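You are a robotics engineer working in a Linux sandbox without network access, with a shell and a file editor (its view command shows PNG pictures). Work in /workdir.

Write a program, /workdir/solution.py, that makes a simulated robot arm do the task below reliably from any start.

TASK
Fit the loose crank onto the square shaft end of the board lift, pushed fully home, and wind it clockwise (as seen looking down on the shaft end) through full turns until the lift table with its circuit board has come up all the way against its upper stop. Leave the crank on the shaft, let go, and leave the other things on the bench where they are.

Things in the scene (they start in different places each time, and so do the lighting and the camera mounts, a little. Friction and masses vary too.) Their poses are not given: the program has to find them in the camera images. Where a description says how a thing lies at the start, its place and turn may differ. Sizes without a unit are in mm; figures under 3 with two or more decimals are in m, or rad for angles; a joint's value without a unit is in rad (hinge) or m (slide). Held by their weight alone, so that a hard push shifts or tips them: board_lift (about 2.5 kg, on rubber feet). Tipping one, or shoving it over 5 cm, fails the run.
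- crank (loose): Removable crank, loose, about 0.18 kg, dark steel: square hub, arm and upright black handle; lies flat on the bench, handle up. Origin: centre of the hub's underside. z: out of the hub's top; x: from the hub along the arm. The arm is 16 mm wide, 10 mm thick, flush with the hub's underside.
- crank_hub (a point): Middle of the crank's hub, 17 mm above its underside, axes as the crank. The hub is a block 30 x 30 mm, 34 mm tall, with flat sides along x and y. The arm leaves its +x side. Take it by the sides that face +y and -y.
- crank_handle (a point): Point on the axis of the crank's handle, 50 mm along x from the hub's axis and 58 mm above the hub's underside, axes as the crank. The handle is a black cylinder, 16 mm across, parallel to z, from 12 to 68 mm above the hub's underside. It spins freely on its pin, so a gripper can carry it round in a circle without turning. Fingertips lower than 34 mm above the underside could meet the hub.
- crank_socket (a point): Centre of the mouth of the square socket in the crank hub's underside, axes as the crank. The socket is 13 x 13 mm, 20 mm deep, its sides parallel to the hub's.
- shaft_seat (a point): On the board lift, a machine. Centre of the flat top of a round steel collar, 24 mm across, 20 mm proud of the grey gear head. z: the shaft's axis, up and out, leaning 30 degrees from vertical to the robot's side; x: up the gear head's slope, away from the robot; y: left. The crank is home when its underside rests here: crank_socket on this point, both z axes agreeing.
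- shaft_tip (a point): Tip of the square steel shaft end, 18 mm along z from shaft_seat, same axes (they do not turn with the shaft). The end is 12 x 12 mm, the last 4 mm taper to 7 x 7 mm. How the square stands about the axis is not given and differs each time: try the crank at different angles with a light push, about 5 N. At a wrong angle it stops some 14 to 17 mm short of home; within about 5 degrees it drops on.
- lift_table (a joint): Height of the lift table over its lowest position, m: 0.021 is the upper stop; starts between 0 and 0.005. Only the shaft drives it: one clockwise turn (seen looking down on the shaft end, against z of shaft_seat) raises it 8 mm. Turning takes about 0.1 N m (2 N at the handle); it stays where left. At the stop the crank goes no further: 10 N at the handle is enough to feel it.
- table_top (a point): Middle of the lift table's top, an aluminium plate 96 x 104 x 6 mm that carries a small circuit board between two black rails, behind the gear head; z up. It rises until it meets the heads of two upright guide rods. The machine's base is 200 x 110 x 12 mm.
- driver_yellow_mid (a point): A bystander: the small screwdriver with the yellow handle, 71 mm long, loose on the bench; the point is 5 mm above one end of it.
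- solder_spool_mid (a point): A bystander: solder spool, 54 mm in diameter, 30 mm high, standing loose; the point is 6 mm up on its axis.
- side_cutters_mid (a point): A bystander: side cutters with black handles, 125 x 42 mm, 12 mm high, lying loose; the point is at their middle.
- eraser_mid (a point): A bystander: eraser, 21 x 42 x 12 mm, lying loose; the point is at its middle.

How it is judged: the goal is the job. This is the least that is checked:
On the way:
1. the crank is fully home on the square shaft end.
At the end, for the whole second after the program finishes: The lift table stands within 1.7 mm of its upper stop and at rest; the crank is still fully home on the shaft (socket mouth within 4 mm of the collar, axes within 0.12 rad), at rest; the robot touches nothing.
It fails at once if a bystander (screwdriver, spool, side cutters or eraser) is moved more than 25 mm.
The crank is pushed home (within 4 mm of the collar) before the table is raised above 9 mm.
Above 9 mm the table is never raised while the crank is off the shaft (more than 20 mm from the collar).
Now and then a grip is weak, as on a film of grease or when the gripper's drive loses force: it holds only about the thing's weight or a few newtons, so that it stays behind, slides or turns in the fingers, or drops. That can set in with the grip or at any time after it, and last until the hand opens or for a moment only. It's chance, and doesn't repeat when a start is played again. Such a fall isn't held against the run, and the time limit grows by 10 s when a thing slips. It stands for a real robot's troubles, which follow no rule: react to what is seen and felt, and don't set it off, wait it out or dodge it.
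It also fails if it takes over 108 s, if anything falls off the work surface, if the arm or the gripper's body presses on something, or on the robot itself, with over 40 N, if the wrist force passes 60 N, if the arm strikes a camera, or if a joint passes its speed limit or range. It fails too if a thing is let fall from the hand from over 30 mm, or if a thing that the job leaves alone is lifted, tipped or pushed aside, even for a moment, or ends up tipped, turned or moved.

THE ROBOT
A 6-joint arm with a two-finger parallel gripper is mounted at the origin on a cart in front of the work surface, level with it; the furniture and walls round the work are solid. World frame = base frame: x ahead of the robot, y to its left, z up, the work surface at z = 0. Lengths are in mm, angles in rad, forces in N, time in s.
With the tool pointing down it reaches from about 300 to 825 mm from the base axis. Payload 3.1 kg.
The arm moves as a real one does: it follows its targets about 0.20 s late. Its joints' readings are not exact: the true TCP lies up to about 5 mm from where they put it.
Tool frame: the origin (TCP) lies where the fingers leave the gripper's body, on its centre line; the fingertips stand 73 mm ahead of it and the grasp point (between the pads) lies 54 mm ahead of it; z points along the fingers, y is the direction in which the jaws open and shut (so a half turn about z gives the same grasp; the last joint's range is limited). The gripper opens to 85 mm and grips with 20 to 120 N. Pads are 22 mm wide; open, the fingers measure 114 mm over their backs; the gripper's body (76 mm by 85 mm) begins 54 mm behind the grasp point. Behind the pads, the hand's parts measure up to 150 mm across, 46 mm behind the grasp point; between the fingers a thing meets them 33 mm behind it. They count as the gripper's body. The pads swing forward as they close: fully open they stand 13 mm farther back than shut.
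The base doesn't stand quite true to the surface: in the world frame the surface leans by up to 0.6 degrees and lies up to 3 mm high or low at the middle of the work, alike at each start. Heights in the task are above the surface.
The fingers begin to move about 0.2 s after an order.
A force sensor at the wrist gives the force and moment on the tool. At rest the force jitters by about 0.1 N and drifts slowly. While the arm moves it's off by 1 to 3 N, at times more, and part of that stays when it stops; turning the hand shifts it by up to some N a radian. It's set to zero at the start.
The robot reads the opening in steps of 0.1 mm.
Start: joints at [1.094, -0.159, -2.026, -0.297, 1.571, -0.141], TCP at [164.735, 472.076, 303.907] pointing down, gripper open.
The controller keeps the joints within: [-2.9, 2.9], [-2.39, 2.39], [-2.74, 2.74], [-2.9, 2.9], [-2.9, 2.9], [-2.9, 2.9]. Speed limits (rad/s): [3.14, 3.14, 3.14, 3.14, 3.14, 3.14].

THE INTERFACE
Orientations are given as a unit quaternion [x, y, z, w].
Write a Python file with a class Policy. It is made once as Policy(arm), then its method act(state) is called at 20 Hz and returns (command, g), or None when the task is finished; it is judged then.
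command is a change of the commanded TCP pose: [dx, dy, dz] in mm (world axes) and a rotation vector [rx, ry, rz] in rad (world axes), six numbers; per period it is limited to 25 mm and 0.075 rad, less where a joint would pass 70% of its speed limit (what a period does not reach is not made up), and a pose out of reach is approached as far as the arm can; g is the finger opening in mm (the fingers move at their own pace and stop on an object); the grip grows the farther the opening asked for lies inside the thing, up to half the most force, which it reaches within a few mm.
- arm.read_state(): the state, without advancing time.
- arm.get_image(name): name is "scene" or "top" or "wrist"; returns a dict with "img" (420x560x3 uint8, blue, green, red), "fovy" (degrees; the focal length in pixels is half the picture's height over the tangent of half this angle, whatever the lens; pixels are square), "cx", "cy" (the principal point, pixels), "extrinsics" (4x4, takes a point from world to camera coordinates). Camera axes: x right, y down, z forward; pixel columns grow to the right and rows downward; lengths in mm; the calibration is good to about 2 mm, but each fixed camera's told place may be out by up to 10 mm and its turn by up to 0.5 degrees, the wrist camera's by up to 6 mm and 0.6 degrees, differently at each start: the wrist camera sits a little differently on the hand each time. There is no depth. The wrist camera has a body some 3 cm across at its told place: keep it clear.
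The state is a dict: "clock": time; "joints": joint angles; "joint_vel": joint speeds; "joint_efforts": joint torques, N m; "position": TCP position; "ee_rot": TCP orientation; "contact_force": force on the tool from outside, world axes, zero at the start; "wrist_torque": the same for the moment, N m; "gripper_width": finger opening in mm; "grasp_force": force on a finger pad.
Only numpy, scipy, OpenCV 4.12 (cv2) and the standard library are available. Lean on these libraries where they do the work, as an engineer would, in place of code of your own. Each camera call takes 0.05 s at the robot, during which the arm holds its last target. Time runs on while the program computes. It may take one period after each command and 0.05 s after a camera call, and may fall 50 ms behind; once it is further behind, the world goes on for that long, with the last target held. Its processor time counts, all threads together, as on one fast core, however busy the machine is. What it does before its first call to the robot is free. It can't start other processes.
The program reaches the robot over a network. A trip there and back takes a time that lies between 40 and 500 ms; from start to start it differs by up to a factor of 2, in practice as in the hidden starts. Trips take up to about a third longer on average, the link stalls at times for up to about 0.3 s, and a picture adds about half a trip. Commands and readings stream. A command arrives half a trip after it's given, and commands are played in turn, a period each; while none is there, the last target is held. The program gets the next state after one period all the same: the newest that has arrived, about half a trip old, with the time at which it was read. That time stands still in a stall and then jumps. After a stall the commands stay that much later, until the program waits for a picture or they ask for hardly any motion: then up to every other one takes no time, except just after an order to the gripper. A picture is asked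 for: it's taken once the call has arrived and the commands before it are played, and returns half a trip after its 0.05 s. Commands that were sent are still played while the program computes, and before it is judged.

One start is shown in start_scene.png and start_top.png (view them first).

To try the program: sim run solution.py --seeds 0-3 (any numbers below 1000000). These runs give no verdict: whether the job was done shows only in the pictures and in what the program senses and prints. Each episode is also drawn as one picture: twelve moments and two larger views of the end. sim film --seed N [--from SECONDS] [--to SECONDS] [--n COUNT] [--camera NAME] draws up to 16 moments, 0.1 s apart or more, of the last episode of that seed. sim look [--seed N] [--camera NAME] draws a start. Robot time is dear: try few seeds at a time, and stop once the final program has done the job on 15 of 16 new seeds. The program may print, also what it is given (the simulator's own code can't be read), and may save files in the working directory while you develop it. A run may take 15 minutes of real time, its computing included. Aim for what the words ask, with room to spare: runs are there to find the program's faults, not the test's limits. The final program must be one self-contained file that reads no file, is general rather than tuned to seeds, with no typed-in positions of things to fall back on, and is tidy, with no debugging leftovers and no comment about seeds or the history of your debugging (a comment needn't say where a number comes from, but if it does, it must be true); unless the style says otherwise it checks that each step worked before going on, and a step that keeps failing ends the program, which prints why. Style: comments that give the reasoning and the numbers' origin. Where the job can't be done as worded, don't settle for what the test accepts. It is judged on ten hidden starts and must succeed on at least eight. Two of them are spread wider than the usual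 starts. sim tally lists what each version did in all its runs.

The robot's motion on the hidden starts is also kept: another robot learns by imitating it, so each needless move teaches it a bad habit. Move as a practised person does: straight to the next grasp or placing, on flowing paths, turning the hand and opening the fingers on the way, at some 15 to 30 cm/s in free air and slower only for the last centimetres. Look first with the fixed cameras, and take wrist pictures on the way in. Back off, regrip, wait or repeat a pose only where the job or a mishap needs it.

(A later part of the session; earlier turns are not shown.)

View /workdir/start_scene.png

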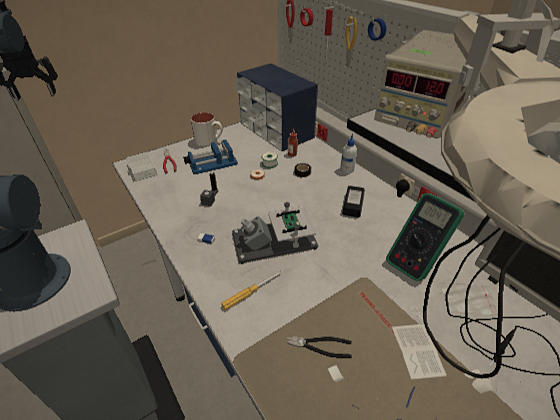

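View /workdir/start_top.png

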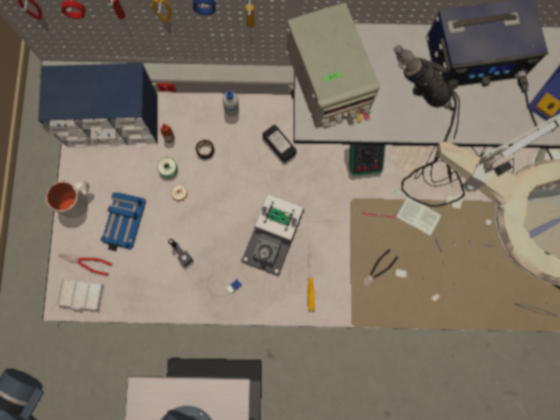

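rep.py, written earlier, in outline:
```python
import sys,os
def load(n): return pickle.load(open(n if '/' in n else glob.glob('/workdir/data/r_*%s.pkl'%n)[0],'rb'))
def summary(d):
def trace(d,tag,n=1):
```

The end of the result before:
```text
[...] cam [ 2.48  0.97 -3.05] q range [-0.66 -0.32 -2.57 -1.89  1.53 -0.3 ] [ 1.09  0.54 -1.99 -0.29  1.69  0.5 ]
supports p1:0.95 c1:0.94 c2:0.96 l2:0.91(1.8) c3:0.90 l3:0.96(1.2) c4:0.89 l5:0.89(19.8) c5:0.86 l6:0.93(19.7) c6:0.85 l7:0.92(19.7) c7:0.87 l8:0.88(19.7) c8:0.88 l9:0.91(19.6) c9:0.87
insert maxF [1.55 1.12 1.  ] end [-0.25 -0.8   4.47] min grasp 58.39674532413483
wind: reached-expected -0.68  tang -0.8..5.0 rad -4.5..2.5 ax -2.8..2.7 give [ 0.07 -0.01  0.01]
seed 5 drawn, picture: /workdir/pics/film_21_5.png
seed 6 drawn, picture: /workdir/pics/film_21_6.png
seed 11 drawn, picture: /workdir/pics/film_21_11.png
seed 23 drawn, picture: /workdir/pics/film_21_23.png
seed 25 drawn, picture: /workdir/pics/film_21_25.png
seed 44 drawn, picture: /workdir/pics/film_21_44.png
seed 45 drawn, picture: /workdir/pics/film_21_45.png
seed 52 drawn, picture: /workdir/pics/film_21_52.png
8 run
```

```bash
cd /workdir; export OMP_NUM_THREADS=1 OPENBLAS_NUM_THREADS=1; python3 rep.py 0245006 feel 8; python3 rep.py 6287173 feel 14; python3 - <<'E'
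from rep import *
ims=[]
for n,ks in(('0245006',(1,2,4)),('6287173',(1,2,7)),('1979560',(1,2,6)),('8451846',(1,2,4))):
    p=pictures(load(n));ims+=[p[k] for k in ks]
tile(ims,3)
E
```

View /workdir/m.png

```text
7.53 feel_down [-0.    0.   28.35] [-14.43  26.6   45.92] -6.7 -3.5 F [-5.91  1.55 -1.08] w 29.1 62
8.22 feel_down [-0.  0. 18.] [-1.12 -1.1  26.8 ] -6.7 -6.9 F [-4.37  1.58 -0.46] w 29.1 62
8.62 feel_down [-0.    0.   16.77] [-0.2   0.05 18.47] -6.7 -6.7 F [-4.61  1.61 -0.76] w 29.1 62
9.01 feel_down [-0.   0.  15.2] [-0.01  0.04 16.9 ] -6.7 -6.7 F [-4.67  1.54 -0.85] w 29.1 62
9.41 feel_down [-0.    0.   13.48] [ 0.01  0.6  15.18] -6.7 -6.7 F [-5.86  2.53  1.38] w 29.1 62
9.81 feel_down [-0.02  0.   11.56] [-0.22  0.78 13.26] -6.7 -6.7 F [-6.91  3.15  1.78] w 29.1 62
10.21 feel_down [-0.21  0.   10.46] [-0.18  0.81 11.27] -4.4 -6.8 F [-8.61  3.38  3.35] w 29.1 62
10.61 feel_down [-0.39  0.    9.95] [-0.22  0.79  9.9 ] -4.4 -5.2 F [-8.32  3.4   2.85] w 29.1 62
11.01 feel_down [-0.61  0.    9.73] [-0.19  0.78  9.87] -4.4 -4.7 F [-8.49  3.23  3.23] w 29.1 62
11.41 feel_down [-0.76  0.    9.54] [-0.22  0.79  9.74] -4.4 -4.6 F [-7.64  3.13  3.16] w 29.1 62
11.82 feel_down [-0.81  0.    9.34] [-0.28  0.79  9.58] -4.4 -4.4 F [-6.39  2.91  3.04] w 29.1 62
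12.21 feel_down [-0.81  0.    9.14] [-0.35  0.82  9.39] -4.4 -4.3 F [-4.66  2.37  3.04] w 29.1 62
12.62 feel_down [-0.81  0.    8.93] [-0.39  0.8   9.09] -4.4 -4.3 F [-4.11  2.88  3.03] w 29.1 62
13.02 feel_down [-0.81  0.    8.7 ] [-0.39  0.82  8.98] -4.4 -4.4 F [-4.06  3.13  3.01] w 29.1 62
13.42 feel_down [-0.81  0.13  8.49] [-0.44  0.67  8.73] -4.4 -4.4 F [-3.09  6.02  2.95] w 29.1 62
13.81 feel_down [-0.78  0.51  8.28] [-0.48  0.63  8.47] -4.4 -4.4 F [-2.24  6.91  3.03] w 29.1 62
14.22 feel_down [-0.76  0.92  8.05] [-0.47  0.62  8.42] -4.4 -4.4 F [-2.32  7.03  2.99] w 29.1 62
14.61 feel_down [-0.68  1.36  7.84] [-0.5   0.59  8.34] -4.4 -4.4 F [-1.59  7.56  3.12] w 29.1 62
15.01 feel_down [-0.55  1.83  7.64] [-0.47  0.58  8.15] -4.4 -4.4 F [-2.02  7.85  3.1 ] w 29.1 62
15.41 feel_down [-0.46  2.38  7.45] [-0.49  0.56  7.94] -4.4 -4.4 F [-1.56  8.55  3.29] w 29.1 62
15.81 feel_down [-0.37  2.84  7.22] [-0.49  0.61  7.86] -4.4 -4.4 F [-1.75  6.7   3.04] w 29.1 62
16.22 feel_down [-0.26  3.01  6.98] [-0.48  0.82  7.5 ] -4.4 -4.5 F [-2.18  1.89  2.48] w 29.1 62
16.62 feel_down [-0.11  3.01  6.72] [-0.51  0.86  7.31] -4.4 -4.5 F [-1.48  1.17  2.86] w 29.1 62
17.02 feel_down [0.1  3.01 6.5 ] [-0.54  0.9   7.09] -4.4 -4.6 F [-0.78  0.71  2.91] w 29.1 62
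17.42 feel_down [0.17 2.88 6.25] [-0.44  1.09  6.68] -4.4 -4.5 F [-3.16 -3.84  2.54] w 29.1 62
17.82 feel_down [0.17 2.4  5.99] [-0.41  1.12  6.36] -4.4 -4.5 F [-3.42 -4.23  2.59] w 29.1 62
18.22 feel_down [0.17 1.97 5.74] [-0.43  1.11  6.  ] -4.4 -4.5 F [-3.69 -3.72  2.56] w 29.1 62
18.61 feel_down [0.17 1.59 5.48] [-0.42  1.09  5.67] -4.4 -4.5 F [-3.63 -3.37  2.58] w 29.1 62
19.01 feel_down [0.17 1.23 5.23] [-0.41  1.1   5.31] -4.4 -4.5 F [-3.97 -3.33  2.67] w 29.1 62
19.42 feel_down [0.17 0.87 4.97] [-0.41  1.11  4.97] -4.4 -4.6 F [-4.06 -3.32  2.59] w 29.1 62
19.81 feel_down [0.17 0.52 4.72] [-0.4   1.11  4.64] -4.4 -4.6 F [-4.21 -3.51  2.43] w 29.1 62
20.21 feel_down [0.17 0.16 4.45] [-0.39  1.11  4.29] -4.4 -4.6 F [-4.25 -3.57  2.56] w 29.1 62
20.62 feel_down [ 0.17 -0.19  4.12] [-0.39  1.11  3.92] -4.4 -4.5 F [-4.33 -3.22  2.45] w 29.1 62
21.01 feel_down [ 0.17 -0.55  3.71] [-0.39  1.1   3.51] -4.4 -4.5 F [-4.54 -3.15  2.57] w 29.1 62
21.42 feel_down [ 0.17 -0.89  3.12] [-0.39  1.13  2.92] -4.4 -4.4 F [-4.56 -3.42  2.6 ] w 29.1 62
21.82 feel_down [ 0.17 -1.13  2.6 ] [-0.37  1.03  2.48] -4.4 -4.4 F [-4.9  -0.11  2.5 ] w 29.1 62
22.21 feel_down [ 0.13 -1.13  2.19] [-0.25  0.88  2.  ] -4.4 -4.3 F [-7.75  3.18  2.55] w 29.1 62
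22.61 feel_down [-0.09 -1.13  1.81] [-0.23  0.89  1.61] -4.4 -4.3 F [-8.45  3.37  2.55] w 29.1 62
23.01 feel_down [-0.28 -1.13  1.5 ] [-0.23  0.89  1.32] -4.4 -4.3 F [-8.15  3.29  2.55] w 29.1 62
23.41 feel_down [-0.48 -1.13  1.25] [-0.21  0.88  1.13] -4.4 -4.3 F [-8.49  3.4   3.07] w 29.1 62
8.16 feel_down [-0.  0. 18.] [-1.64 -0.68 21.38] 10.8 10.7 F [-1.04  0.34 -2.33] w 29.1 62
8.86 feel_down [-0.    0.   14.47] [-0.02  0.04 16.17] 10.8 10.8 F [-0.84  0.52 -1.75] w 29.1 62
9.56 feel_down [-0.06  0.01 11.11] [-1.   -0.37 12.81] 12.5 10.7 F [-3.72  1.87 -0.91] w 29.1 62
10.26 feel_down [-0.61  0.22  7.14] [-1.04 -0.48  6.96] 12.5 12.1 F [-5.73  4.24  2.84] w 29.1 63
10.96 feel_down [-1.22  0.58  6.82] [-1.02 -0.48  6.99] 12.5 12.1 F [-6.21  4.25  0.93] w 29.1 63
11.66 feel_down [-2.13  1.16  6.49] [-0.95 -0.55  6.93] 12.5 12.2 F [-8.29  6.34  4.45] w 29.1 63
12.36 feel_down [-3.43  2.03  6.38] [-0.84 -0.64  6.95] 12.5 12.2 F [-8.64  5.54  0.72] w 29.1 63
13.06 feel_down [-3.51  2.09  3.83] [-1.21 -0.46  5.28] 12.5 12.5 F [ 3.72 -0.93 -0.5 ] w 29.1 62
13.76 feel_down [-2.63  1.81  4.05] [-1.23 -0.44  4.54] 12.5 12.5 F [ 3.98 -0.77  8.02] w 29.1 64
14.46 feel_down [-1.67  1.5   3.34] [-1.2  -0.5   4.11] 12.5 12.6 F [ 2.13  0.58 10.95] w 29.1 64
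15.16 feel_down [-1.06  1.4   0.8 ] [-1.34 -0.37  4.17] 12.5 12.5 F [ 6.64 -3.44 -0.94] w 29.1 62
15.86 feel_down [-0.66  1.21  3.18] [-1.16 -0.46  3.47] 12.5 12.5 F [ 0.4  -0.62 10.22] w 29.1 64
16.56 feel_down [-0.52  1.    3.37] [-1.26 -0.33  3.62] 12.5 12.4 F [ 3.29 -4.45  0.29] w 29.1 63
17.26 feel_down [-0.02  0.36  2.7 ] [-1.26 -0.33  3.63] 12.5 12.4 F [ 3.59 -4.6   0.63] w 29.1 63
17.96 feel_down [0.13 0.04 2.7 ] [-1.05 -0.44  3.49] 12.5 12.4 F [-4.35 -0.72  8.91] w 29.1 63
18.66 feel_down [-0.11  0.04  3.64] [-1.06 -0.44  3.44] 12.5 12.4 F [-3.46 -0.8  11.15] w 29.1 64
19.36 feel_down [-0.11  0.04  3.57] [-1.09 -0.41  3.37] 12.5 12.4 F [-2.31 -1.45 11.13] w 29.1 64
20.06 feel_down [-0.11  0.04  3.56] [-1.1  -0.4   3.36] 12.5 12.4 F [-2.29 -1.42 11.12] w 29.1 64
20.76 feel_down [-0.11  0.04  3.56] [-1.1  -0.41  3.36] 12.5 12.4 F [-2.22 -1.53 11.14] w 29.1 64
21.46 feel_down [-0.11  0.04  3.56] [-1.1  -0.41  3.36] 12.5 12.4 F [-2.35 -1.45 11.08] w 29.1 64
22.16 feel_down [-0.11  0.04  3.56] [-1.11 -0.41  3.36] 12.5 12.4 F [-2.28 -1.53 11.01] w 29.1 64
22.86 feel_down [-0.11  0.03  3.56] [-1.1  -0.4   3.36] 12.5 12.4 F [-2.26 -1.55 11.13] w 29.1 64
23.56 feel_down [-0.11  0.03  3.56] [-1.1  -0.41  3.36] 12.5 12.4 F [-2.24 -1.51 11.05] w 29.1 64
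24.26 feel_down [-0.11  0.03  3.56] [-1.1  -0.41  3.36] 12.5 12.4 F [-2.3  -1.44 11.07] w 29.1 64
24.96 feel_down [-0.11  0.03  3.57] [-1.1  -0.42  3.37] 12.5 12.4 F [-2.28 -1.44 11.13] w 29.1 64
25.66 feel_down [-0.11  0.02  3.57] [-1.1  -0.41  3.37] 12.5 12.4 F [-2.29 -1.57 11.09] w 29.1 64
26.36 feel_down [-0.11  0.01  3.56] [-1.1  -0.4   3.36] 12.5 12.4 F [-2.31 -1.55 11.09] w 29.1 64
27.06 feel_down [-0.11  0.    3.56] [-1.1  -0.41  3.36] 12.5 12.4 F [-2.3  -1.59 11.18] w 29.1 64
27.76 feel_down [-0.11 -0.    3.57] [-1.1  -0.41  3.37] 12.5 12.4 F [-2.26 -1.58 11.12] w 29.1 64
28.46 feel_down [-0.11 -0.01  3.57] [-1.1  -0.41  3.37] 12.5 12.4 F [-2.36 -1.49 11.12] w 29.1 64
29.16 feel_down [-0.11 -0.02  3.56] [-1.1  -0.4   3.36] 12.5 12.4 F [-2.28 -1.45 11.15] w 29.1 64
29.86 feel_down [-0.11 -0.02  3.56] [-1.1  -0.41  3.36] 12.5 12.4 F [-2.27 -1.51 11.06] w 29.1 64
30.56 feel_down [-0.11 -0.02  3.57] [-1.1  -0.41  3.37] 12.5 12.4 F [-2.25 -1.49 11.12] w 29.1 64
31.26 feel_down [-0.11 -0.03  3.56] [-1.1  -0.41  3.36] 12.5 12.4 F [-2.36 -1.53 11.13] w 29.1 64
31.96 feel_down [-0.11 -0.03  3.56] [-1.1  -0.41  3.36] 12.5 12.4 F [-2.32 -1.49 11.12] w 29.1 64
32.66 feel_down [-0.11 -0.03  3.56] [-1.1  -0.41  3.36] 12.5 12.4 F [-2.33 -1.46 11.1 ] w 29.1 64
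33.36 feel_down [-0.11 -0.04  3.56] [-1.1  -0.41  3.36] 12.5 12.4 F [-2.3  -1.47 11.11] w 29.1 64
34.06 feel_down [-0.11 -0.04  3.57] [-1.1  -0.41  3.37] 12.5 12.4 F [-2.27 -1.49 11.2 ] w 29.1 64
34.76 feel_down [-0.11 -0.04  3.56] [-1.1  -0.41  3.36] 12.5 12.4 F [-2.23 -1.52 11.14] w 29.1 64
35.46 feel_down [-0.11 -0.04  3.56] [-1.11 -0.41  3.36] 12.5 12.4 F [-2.27 -1.54 11.14] w 29.1 64
36.16 feel_down [-0.11 -0.05  3.56] [-1.1  -0.41  3.36] 12.5 12.4 F [-2.2  -1.48 11.06] w 29.1 64
36.86 feel_down [-0.11 -0.05  3.56] [-1.1  -0.41  3.36] 12.5 12.4 F [-2.29 -1.53 11.11] w 29.1 64
37.56 feel_down [-0.11 -0.06  3.56] [-1.11 -0.4   3.36] 12.5 12.4 F [-2.22 -1.52 11.09] w 29.1 64
47.38 feel_down [-0. -0. 18.] [-0.46 -1.05 23.73] 15.7 15.7 F [-0.76  0.6  -1.6 ] w 29.1 62
48.08 feel_down [-0.    0.   14.79] [-0.01  0.01 16.49] 15.7 15.7 F [-0.93  0.36 -1.9 ] w 29.1 62
48.77 feel_down [-0.1   0.07 13.02] [-0.5  -0.88 13.88] 18.5 15.6 F [-4.99  4.49  7.47] w 29.1 63
49.48 feel_down [-0.71  0.75 13.79] [-0.51 -0.89 13.59] 26.6 22.0 F [-6.59  6.81  9.11] w 29.1 63
50.17 feel_down [-1.67  1.77 13.91] [-0.37 -1.06 13.71] 24.3 27.9 F [-8.5   7.81  9.57] w 29.1 63
50.88 feel_down [-2.47  2.34 14.26] [-0.76 -0.91 14.12] 16.3 20.4 F [-4.43  3.41  4.86] w 29.1 63
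51.58 feel_down [-2.42  2.37 13.92] [-2.37  0.4  14.71] 8.2 12.3 F [ 2.03 -1.05  0.57] w 29.1 62
52.27 feel_down [-2.3   1.93 13.53] [-2.16  1.43 14.6 ] 3.6 4.4 F [ 1.29 -5.25  2.18] w 29.1 62
52.98 feel_down [-2.27  1.2  13.27] [-2.31  1.25 14.58] 11.7 7.2 F [ 0.13 -5.12  2.66] w 29.1 62
53.67 feel_down [-2.27  0.37 13.16] [-2.15  0.95 14.66] 19.7 15.3 F [ 0.75 -5.59  3.56] w 29.1 62
54.38 feel_down [-2.24 -0.51 13.23] [-1.96  0.69 14.73] 27.7 23.4 F [ 1.39 -5.37  4.04] w 29.1 63
55.08 feel_down [-2.2  -1.37 13.33] [-1.8   0.47 14.76] 35.7 31.6 F [ 1.44 -5.49  4.81] w 29.1 63
55.77 feel_down [-2.17 -2.14 13.5 ] [-1.67  0.19 14.83] 43.8 39.6 F [ 1.22 -4.29  4.61] w 29.1 63
56.48 feel_down [-1.95 -2.76 13.82] [-1.78 -0.1  14.67] 51.8 47.7 F [ 2.34 -4.41  6.48] w 29.1 63
57.17 feel_down [-1.64 -3.26 14.37] [-1.63 -0.41 14.41] 59.8 55.7 F [ 2.98 -4.11  7.71] w 29.1 63
57.88 feel_down [-1.18 -3.73 14.67] [-1.66 -0.45 14.47] 58.7 62.3 F [ 3.33 -3.85  5.2 ] w 29.1 63
58.58 feel_down [-0.79 -3.9  14.63] [-1.37 -0.49 14.43] 50.6 55.1 F [ 2.48 -1.58  5.49] w 29.1 63
59.27 feel_down [-0.63 -3.9  14.66] [-1.34 -0.53 14.46] 42.6 47.0 F [ 1.49 -0.76  6.48] w 29.1 63
59.98 feel_down [-0.57 -3.9  14.68] [-1.37 -0.47 14.48] 34.6 39.0 F [ 0.84 -0.06  5.87] w 29.1 63
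60.67 feel_down [-0.56 -3.9  14.62] [-1.4  -0.37 14.42] 26.6 30.9 F [ 0.61 -0.02  5.27] w 29.1 63
61.38 feel_down [-0.56 -3.9  14.37] [-0.98 -0.74 14.17] 18.5 22.8 F [-2.96  2.03  4.9 ] w 29.1 63
62.08 feel_down [-0.68 -3.86 14.17] [-0.78 -0.87 14.11] 10.5 14.8 F [-3.93  3.02  2.26] w 29.1 62
62.77 feel_down [-0.82 -3.7  11.4 ] [-0.77 -0.54 13.1 ] 4.2 6.8 F [-3.9   2.98 -0.94] w 29.1 62
63.48 feel_down [-1.08 -3.    0.8 ] [-0.91 -0.74  3.32] 4.2 4.1 F [-3.33  9.9   0.17] w 29.1 62
```

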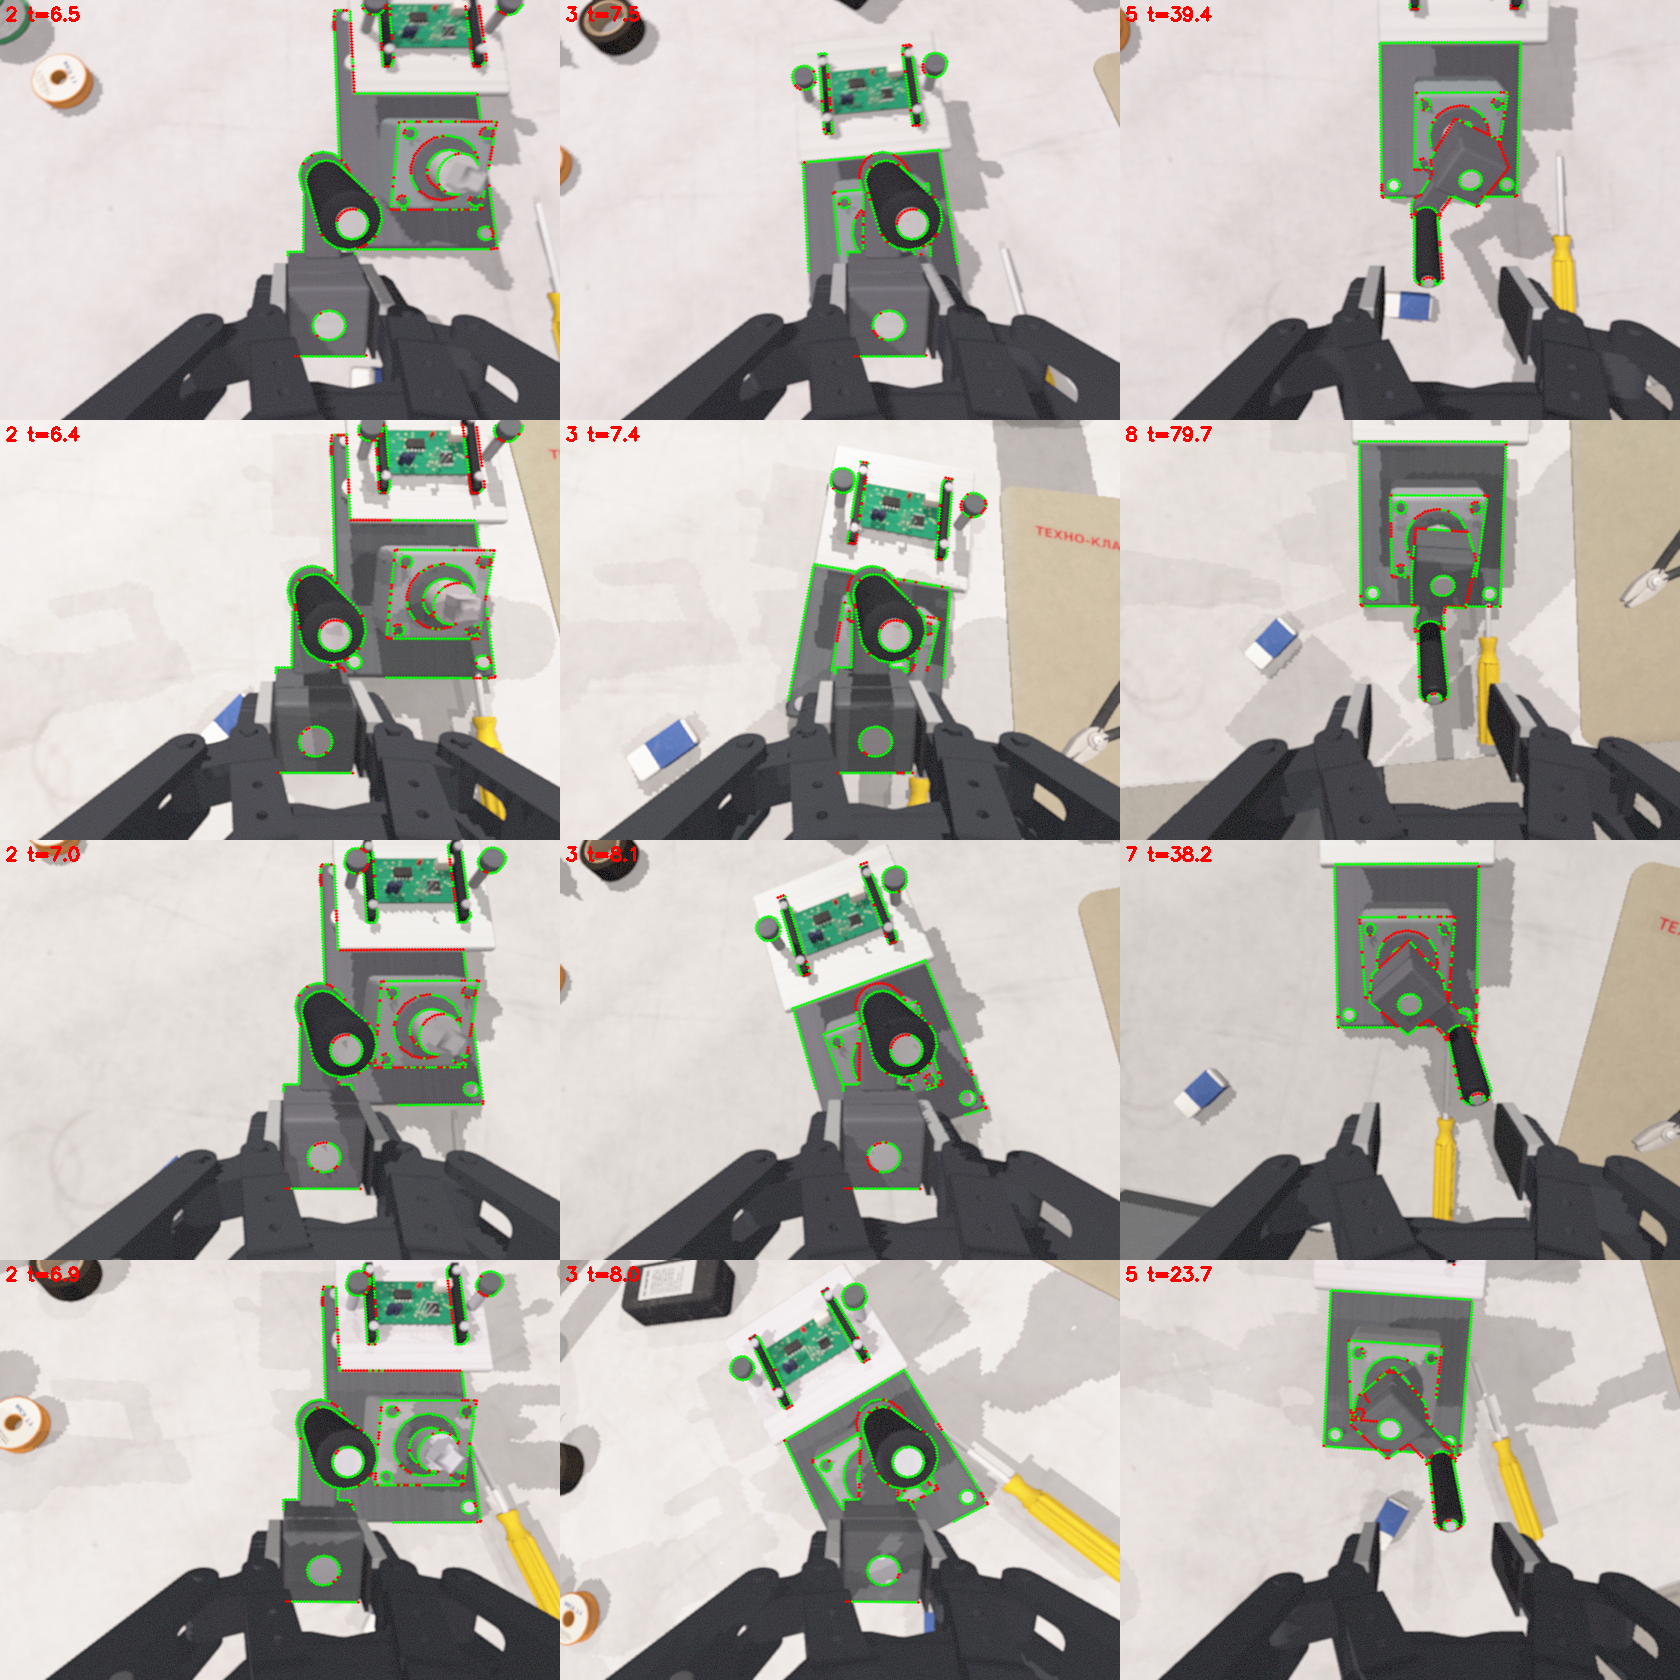

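```bash
cd /workdir; export OMP_NUM_THREADS=1 OPENBLAS_NUM_THREADS=1; cat > sq.py <<'E'
from rep import *
import re
def runs():
    out={};seed=None
    for l in open('runs.txt'):
        m=re.match(r'seed (\d+): ',l)
        if m:seed=int(m[1])
        if 'FILE' in l: out.setdefault(seed,[]).append(l.split()[-1])
    return out
def viewof(d,pi):
    F={f[1]:f for f in d['fits'] if f[0]==pi};v=View(d['pics'][pi][1]);v.camera=F['lift'][5];v.hidden=F['lift'][6];return v,F['lift'][2],F['lift'][3]
def zoom(v,L,a,txt,k=10,w=19):
    c=v.project(apply(L@SEAT,[[0,0,5]]))[0];w=27;k=7
    M=np.array([[k,0,-(c[0]-w)*k],[0,k,-(c[1]-w)*k]]);im=cv2.warpAffine(v.colour,M,(2*w*k,2*w*k),flags=cv2.INTER_CUBIC)
    im=cv2.normalize(im,None,0,255,cv2.NORM_MINMAX)
    for p in v.project(apply(L,square_end(a))): cv2.circle(im,tuple((M@[*p,1]).round().astype(int)),2,(0,0,255),-1)
    return cv2.putText(im,txt,(4,20),0,.6,(0,255,255),2)
if __name__=='__main__':
  ims=[]
  for s,fs in sorted(runs().items()):
    d=load(fs[-1]);v,L,t=viewof(d,2);a=square_angle(v,L);ims.append(zoom(v,L,a,'%d: %.1f'%(s,np.degrees(a))))
  tile(ims,5)
E
python3 sq.py; python3 - <<'E'
from rep import *
for n,t0,t1,k in(('0245006',8.6,12,4),('6287173',8.6,17,5),('6287173',48,64,10)):
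    d=load(n);f=[l for l in d['log'] if t0<l[1]['clock']<t1];S=f[0][5]@SEAT;Q=S[:3,:3];F0=f[0][1]['contact_force'];M0=f[0][1]['wrist_torque']
    for l in f[::k]:
        st=l[1];C=inv(S)@pose(st['position'],Rotation.from_quat(st['ee_rot']).as_rotvec())@l[6]
        print('%.1f'%st['clock'],C[:3,3],np.degrees(rotvec(C)),(st['contact_force']-F0)@Q,((st['wrist_torque']-M0)@Q).round(3).tolist())
    print()
E
```

View /workdir/m.png

```text
8.6 [-0.2   0.05 18.47] [ 0.04  0.04 -6.73] [0. 0. 0.] [0.0, 0.0, 0.0]
8.8 [ 0.05  0.06 17.97] [ 0.01 -0.   -6.71] [-0.07  0.1   0.03] [0.022, -0.004, -0.004]
9.0 [-0.01  0.04 16.9 ] [ 0.01  0.   -6.71] [-0.06 -0.07 -0.09] [0.011, -0.007, -0.01]
9.2 [ 0.06  0.08 16.18] [ 0.01 -0.01 -6.7 ] [0.15 0.07 0.44] [0.08, 0.021, -0.011]
9.4 [ 0.01  0.6  15.18] [ 0.03  0.01 -6.66] [-1.25  0.92  2.14] [0.158, 0.257, -0.004]
9.6 [-0.21  0.8  14.12] [ 0.06  0.05 -6.66] [-1.42  0.68  0.74] [0.095, 0.269, -0.045]
9.8 [-0.22  0.78 13.26] [ 0.06  0.05 -6.67] [-2.3   1.53  2.54] [0.33, 0.494, -0.052]
10.0 [-0.18  0.8  12.21] [ 0.04  0.04 -6.84] [-3.69  1.75  3.78] [0.354, 0.731, -0.09]
10.2 [-0.18  0.81 11.27] [ 0.05  0.03 -6.82] [-4.    1.77  4.11] [0.379, 0.815, -0.098]
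10.4 [-0.22  0.82  9.9 ] [ 0.07  0.03 -6.49] [-3.62  1.77  3.51] [0.339, 0.721, -0.091]
10.6 [-0.22  0.79  9.9 ] [ 0.06  0.03 -5.15] [-3.71  1.78  3.61] [0.354, 0.742, -0.088]
10.8 [-0.21  0.79  9.9 ] [ 0.06  0.03 -4.79] [-3.73  1.6   3.56] [0.355, 0.742, -0.11]
11.0 [-0.19  0.78  9.87] [ 0.05 -0.   -4.72] [-3.88  1.61  4.  ] [0.357, 0.77, -0.105]
11.2 [-0.21  0.79  9.8 ] [ 0.05 -0.02 -4.71] [-3.42  1.57  4.13] [0.339, 0.693, -0.104]
11.4 [-0.22  0.79  9.74] [ 0.04 -0.03 -4.64] [-3.03  1.51  3.93] [0.33, 0.61, -0.095]
11.6 [-0.25  0.8   9.66] [ 0.04 -0.04 -4.46] [-2.42  1.48  3.8 ] [0.293, 0.502, -0.091]
11.8 [-0.28  0.79  9.58] [ 0.04 -0.04 -4.39] [-1.78  1.29  3.8 ] [0.279, 0.372, -0.106]

8.6 [-0.11  0.   17.36] [ 0.03  0.01 10.79] [0. 0. 0.] [0.0, 0.0, 0.0]
8.9 [-0.02  0.04 16.17] [ 0.01  0.   10.8 ] [ 0.35 -0.09 -0.11] [0.003, 0.0, -0.001]
9.1 [-0.19 -0.15 14.98] [-0.02  0.02 10.78] [-0.74 -0.24  0.86] [-0.036, 0.212, -0.002]
9.4 [-0.45 -0.69 14.08] [-0.04  0.   10.71] [-1.99  1.64  4.05] [0.319, 0.47, -0.014]
9.6 [-1.   -0.33 12.58] [ 0.05  0.08 10.69] [-2.3   1.11  1.32] [0.196, 0.492, -0.051]
9.9 [-0.95 -0.41 11.62] [-0.    0.07 11.81] [-4.41  2.27  2.8 ] [0.446, 0.865, -0.077]
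10.1 [-0.99 -0.5   7.96] [-0.01  0.01 12.1 ] [-5.44  4.57  6.81] [0.852, 1.115, -0.144]
10.4 [-1.05 -0.48  6.95] [ 0.    0.02 12.13] [-4.39  3.7   4.4 ] [0.702, 0.894, -0.166]
10.6 [-1.05 -0.48  6.95] [ 0.    0.02 12.14] [-4.51  3.53  4.35] [0.691, 0.902, -0.16]
10.9 [-1.03 -0.48  6.98] [-0.01  0.01 12.14] [-4.87  3.65  3.06] [0.701, 0.977, -0.156]
11.1 [-1.   -0.49  7.01] [-0.02  0.   12.15] [-5.31  3.57  1.77] [0.708, 1.044, -0.155]
11.4 [-0.99 -0.53  6.96] [-0.05 -0.03 12.16] [-6.09  4.81  4.42] [0.912, 1.229, -0.18]
11.6 [-0.96 -0.55  6.93] [-0.08 -0.05 12.18] [-6.91  5.67  5.95] [1.105, 1.389, -0.174]
11.9 [-0.93 -0.57  6.93] [-0.1  -0.07 12.19] [-7.66  6.11  6.06] [1.19, 1.537, -0.184]
12.1 [-0.9  -0.57  6.94] [-0.12 -0.09 12.2 ] [-8.34  6.27  5.32] [1.239, 1.659, -0.171]
12.4 [-0.84 -0.64  6.95] [-0.15 -0.1  12.22] [-7.45  4.93  2.36] [0.975, 1.501, -0.162]
12.6 [-1.   -0.47  7.09] [-0.2  -0.15 12.3 ] [-1.49 -0.58 -4.51] [-0.075, 0.338, -0.179]
12.9 [-1.17 -0.52  5.38] [-0.36 -0.46 12.47] [ 3.28  0.67 10.42] [0.113, -0.581, -0.183]
13.1 [-1.28 -0.4   5.32] [-0.3  -0.39 12.44] [ 6.72 -3.31 -2.02] [-0.608, -1.298, -0.194]
13.4 [-1.32 -0.33  5.42] [-0.28 -0.3  12.49] [ 8.01 -5.41 -6.14] [-1.019, -1.55, -0.193]
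13.6 [-1.22 -0.45  4.66] [-0.3  -0.5  12.51] [ 4.82 -0.81 11.74] [-0.191, -0.923, -0.19]
13.9 [-1.25 -0.41  4.64] [-0.27 -0.46 12.5 ] [ 6.19 -2.69  4.1 ] [-0.522, -1.204, -0.188]
14.1 [-1.35 -0.34  4.74] [-0.2  -0.37 12.46] [ 8.68 -5.07 -1.36] [-0.981, -1.713, -0.196]
14.4 [-1.23 -0.46  4.48] [-0.3  -0.29 12.54] [ 4.19 -0.63 11.85] [-0.187, -0.797, -0.21]
14.6 [-1.21 -0.5   3.99] [-0.31 -0.27 12.57] [ 3.43 -0.17 11.41] [-0.075, -0.667, -0.226]
14.9 [-1.26 -0.45  4.09] [-0.28 -0.21 12.55] [ 5.11 -1.69  5.21] [-0.352, -0.976, -0.213]
15.1 [-1.33 -0.38  4.17] [-0.2  -0.13 12.51] [ 7.66 -4.02  1.  ] [-0.794, -1.489, -0.206]
15.4 [-1.32 -0.34  4.15] [-0.21 -0.11 12.52] [ 7.04 -5.32  1.77] [-1.052, -1.375, -0.193]
15.6 [-1.16 -0.46  3.57] [-0.26 -0.05 12.48] [ 1.35 -0.98 12.9 ] [-0.198, -0.217, -0.242]
15.9 [-1.16 -0.46  3.47] [-0.25 -0.04 12.48] [ 1.59 -1.23 11.86] [-0.262, -0.265, -0.232]
16.1 [-1.17 -0.43  3.52] [-0.24 -0.02 12.47] [ 2.07 -2.12  8.75] [-0.438, -0.375, -0.225]
16.4 [-1.21 -0.39  3.57] [-0.2   0.02 12.45] [ 3.16 -3.5   5.41] [-0.698, -0.605, -0.222]
16.6 [-1.25 -0.34  3.63] [-0.16  0.06 12.43] [ 4.57 -5.04  1.78] [-1.023, -0.884, -0.226]
16.9 [-1.26 -0.34  3.63] [-0.15  0.06 12.43] [ 4.76 -5.22  1.96] [-1.031, -0.899, -0.219]

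48.0 [-0.03  0.02 16.7 ] [ 0.01  0.   15.69] [0. 0. 0.] [0.0, 0.0, 0.0]
48.5 [-0.42 -0.71 14.61] [-0.05  0.   15.6 ] [-2.12  1.31  3.75] [0.242, 0.392, -0.021]
49.0 [-0.49 -0.85 13.66] [-0.08 -0.04 17.01] [-4.69  5.17 10.93] [0.969, 0.993, -0.055]
49.5 [-0.51 -0.9  13.58] [-0.09 -0.01 22.59] [-5.9   6.59 11.33] [1.234, 1.215, -0.079]
50.0 [-0.38 -1.05 13.67] [-0.13  0.   28.02] [-7.37  7.39 12.07] [1.45, 1.508, -0.068]
50.5 [-0.54 -1.05 13.95] [-0.19 -0.04 24.36] [-5.99  5.05  9.52] [0.945, 1.219, -0.02]
51.0 [-0.84 -0.82 14.13] [-0.2  -0.1  18.65] [-2.49  2.61  5.82] [0.448, 0.552, -0.007]
51.5 [-2.23  0.34 14.63] [-0.13 -0.1  12.85] [ 3.05 -1.36  2.73] [-0.308, -0.61, -0.017]
52.0 [-2.25  1.23 14.62] [-0.17 -0.03  7.21] [ 2.11 -4.75  4.04] [-0.961, -0.49, -0.013]
52.5 [-2.19  1.48 14.59] [-0.15 -0.05  2.91] [ 2.2  -5.28  4.15] [-1.112, -0.418, -0.004]
53.0 [-2.31  1.22 14.59] [-0.18 -0.    7.8 ] [ 1.27 -5.7   4.7 ] [-1.182, -0.214, -0.046]
53.5 [-2.18  1.01 14.65] [-0.21  0.02 13.58] [ 1.49 -6.1   5.44] [-1.237, -0.319, -0.047]
54.0 [-2.05  0.82 14.7 ] [-0.24  0.05 19.37] [ 2.2  -6.15  5.59] [-1.243, -0.421, -0.041]
54.5 [-1.93  0.65 14.73] [-0.27  0.08 25.18] [ 2.26 -5.81  6.15] [-1.222, -0.466, -0.034]
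55.0 [-1.83  0.49 14.75] [-0.29  0.11 30.97] [ 2.13 -6.11  6.86] [-1.193, -0.473, -0.017]
55.5 [-1.71  0.34 14.77] [-0.31  0.14 36.78] [ 1.73 -5.89  7.43] [-1.149, -0.441, -0.027]
56.0 [-1.75  0.08 14.75] [-0.26  0.1  42.5 ] [ 3.12 -4.71  7.48] [-0.988, -0.579, -0.025]
56.5 [-1.79 -0.1  14.65] [-0.21  0.09 48.23] [ 3.65 -4.77  8.61] [-0.978, -0.764, -0.01]
57.0 [-1.65 -0.35 14.46] [-0.15  0.08 53.95] [ 3.73 -4.44  9.04] [-0.802, -0.772, 0.001]
57.5 [-1.65 -0.48 14.44] [-0.08  0.1  59.68] [ 4.2  -4.27  7.98] [-0.783, -0.896, -0.006]
58.0 [-1.61 -0.43 14.46] [-0.02  0.09 61.23] [ 3.92 -3.22  7.39] [-0.662, -0.8, 0.014]
58.5 [-1.38 -0.49 14.44] [ 0.01  0.06 55.67] [ 3.49 -2.05  7.7 ] [-0.372, -0.69, 0.025]
59.0 [-1.34 -0.53 14.45] [ 0.03  0.04 49.91] [ 2.47 -1.13  8.17] [-0.271, -0.567, 0.024]
59.5 [-1.36 -0.51 14.47] [ 0.05  0.02 44.15] [ 2.57 -1.33  7.92] [-0.223, -0.479, 0.018]
60.0 [-1.38 -0.45 14.47] [ 0.08  0.01 38.39] [ 2.22 -0.72  7.62] [-0.196, -0.409, 0.017]
60.5 [-1.42 -0.37 14.45] [ 0.11 -0.01 32.64] [ 1.6  -0.79  6.8 ] [-0.186, -0.404, 0.002]
61.0 [-1.03 -0.72 14.17] [ 0.18  0.01 26.87] [-1.77  2.28  8.18] [0.42, 0.354, -0.007]
61.5 [-0.95 -0.72 14.15] [ 0.2   0.   21.13] [-2.37  1.55  6.17] [0.362, 0.457, 0.003]
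62.0 [-0.79 -0.86 14.15] [ 0.2   0.01 15.4 ] [-2.52  2.58  4.35] [0.518, 0.588, -0.018]
62.5 [-0.64 -0.99 14.  ] [0.19 0.02 9.67] [-2.74  3.66  5.02] [0.64, 0.597, -0.02]
63.0 [-0.84 -0.45 10.79] [0.37 0.2  4.73] [-3.26  2.17  0.8 ] [0.41, 0.637, -0.028]
63.5 [-0.92 -0.71  2.3 ] [ 0.67 -0.23  4.07] [-2.27  9.11  1.94] [1.741, 0.475, -0.044]
```

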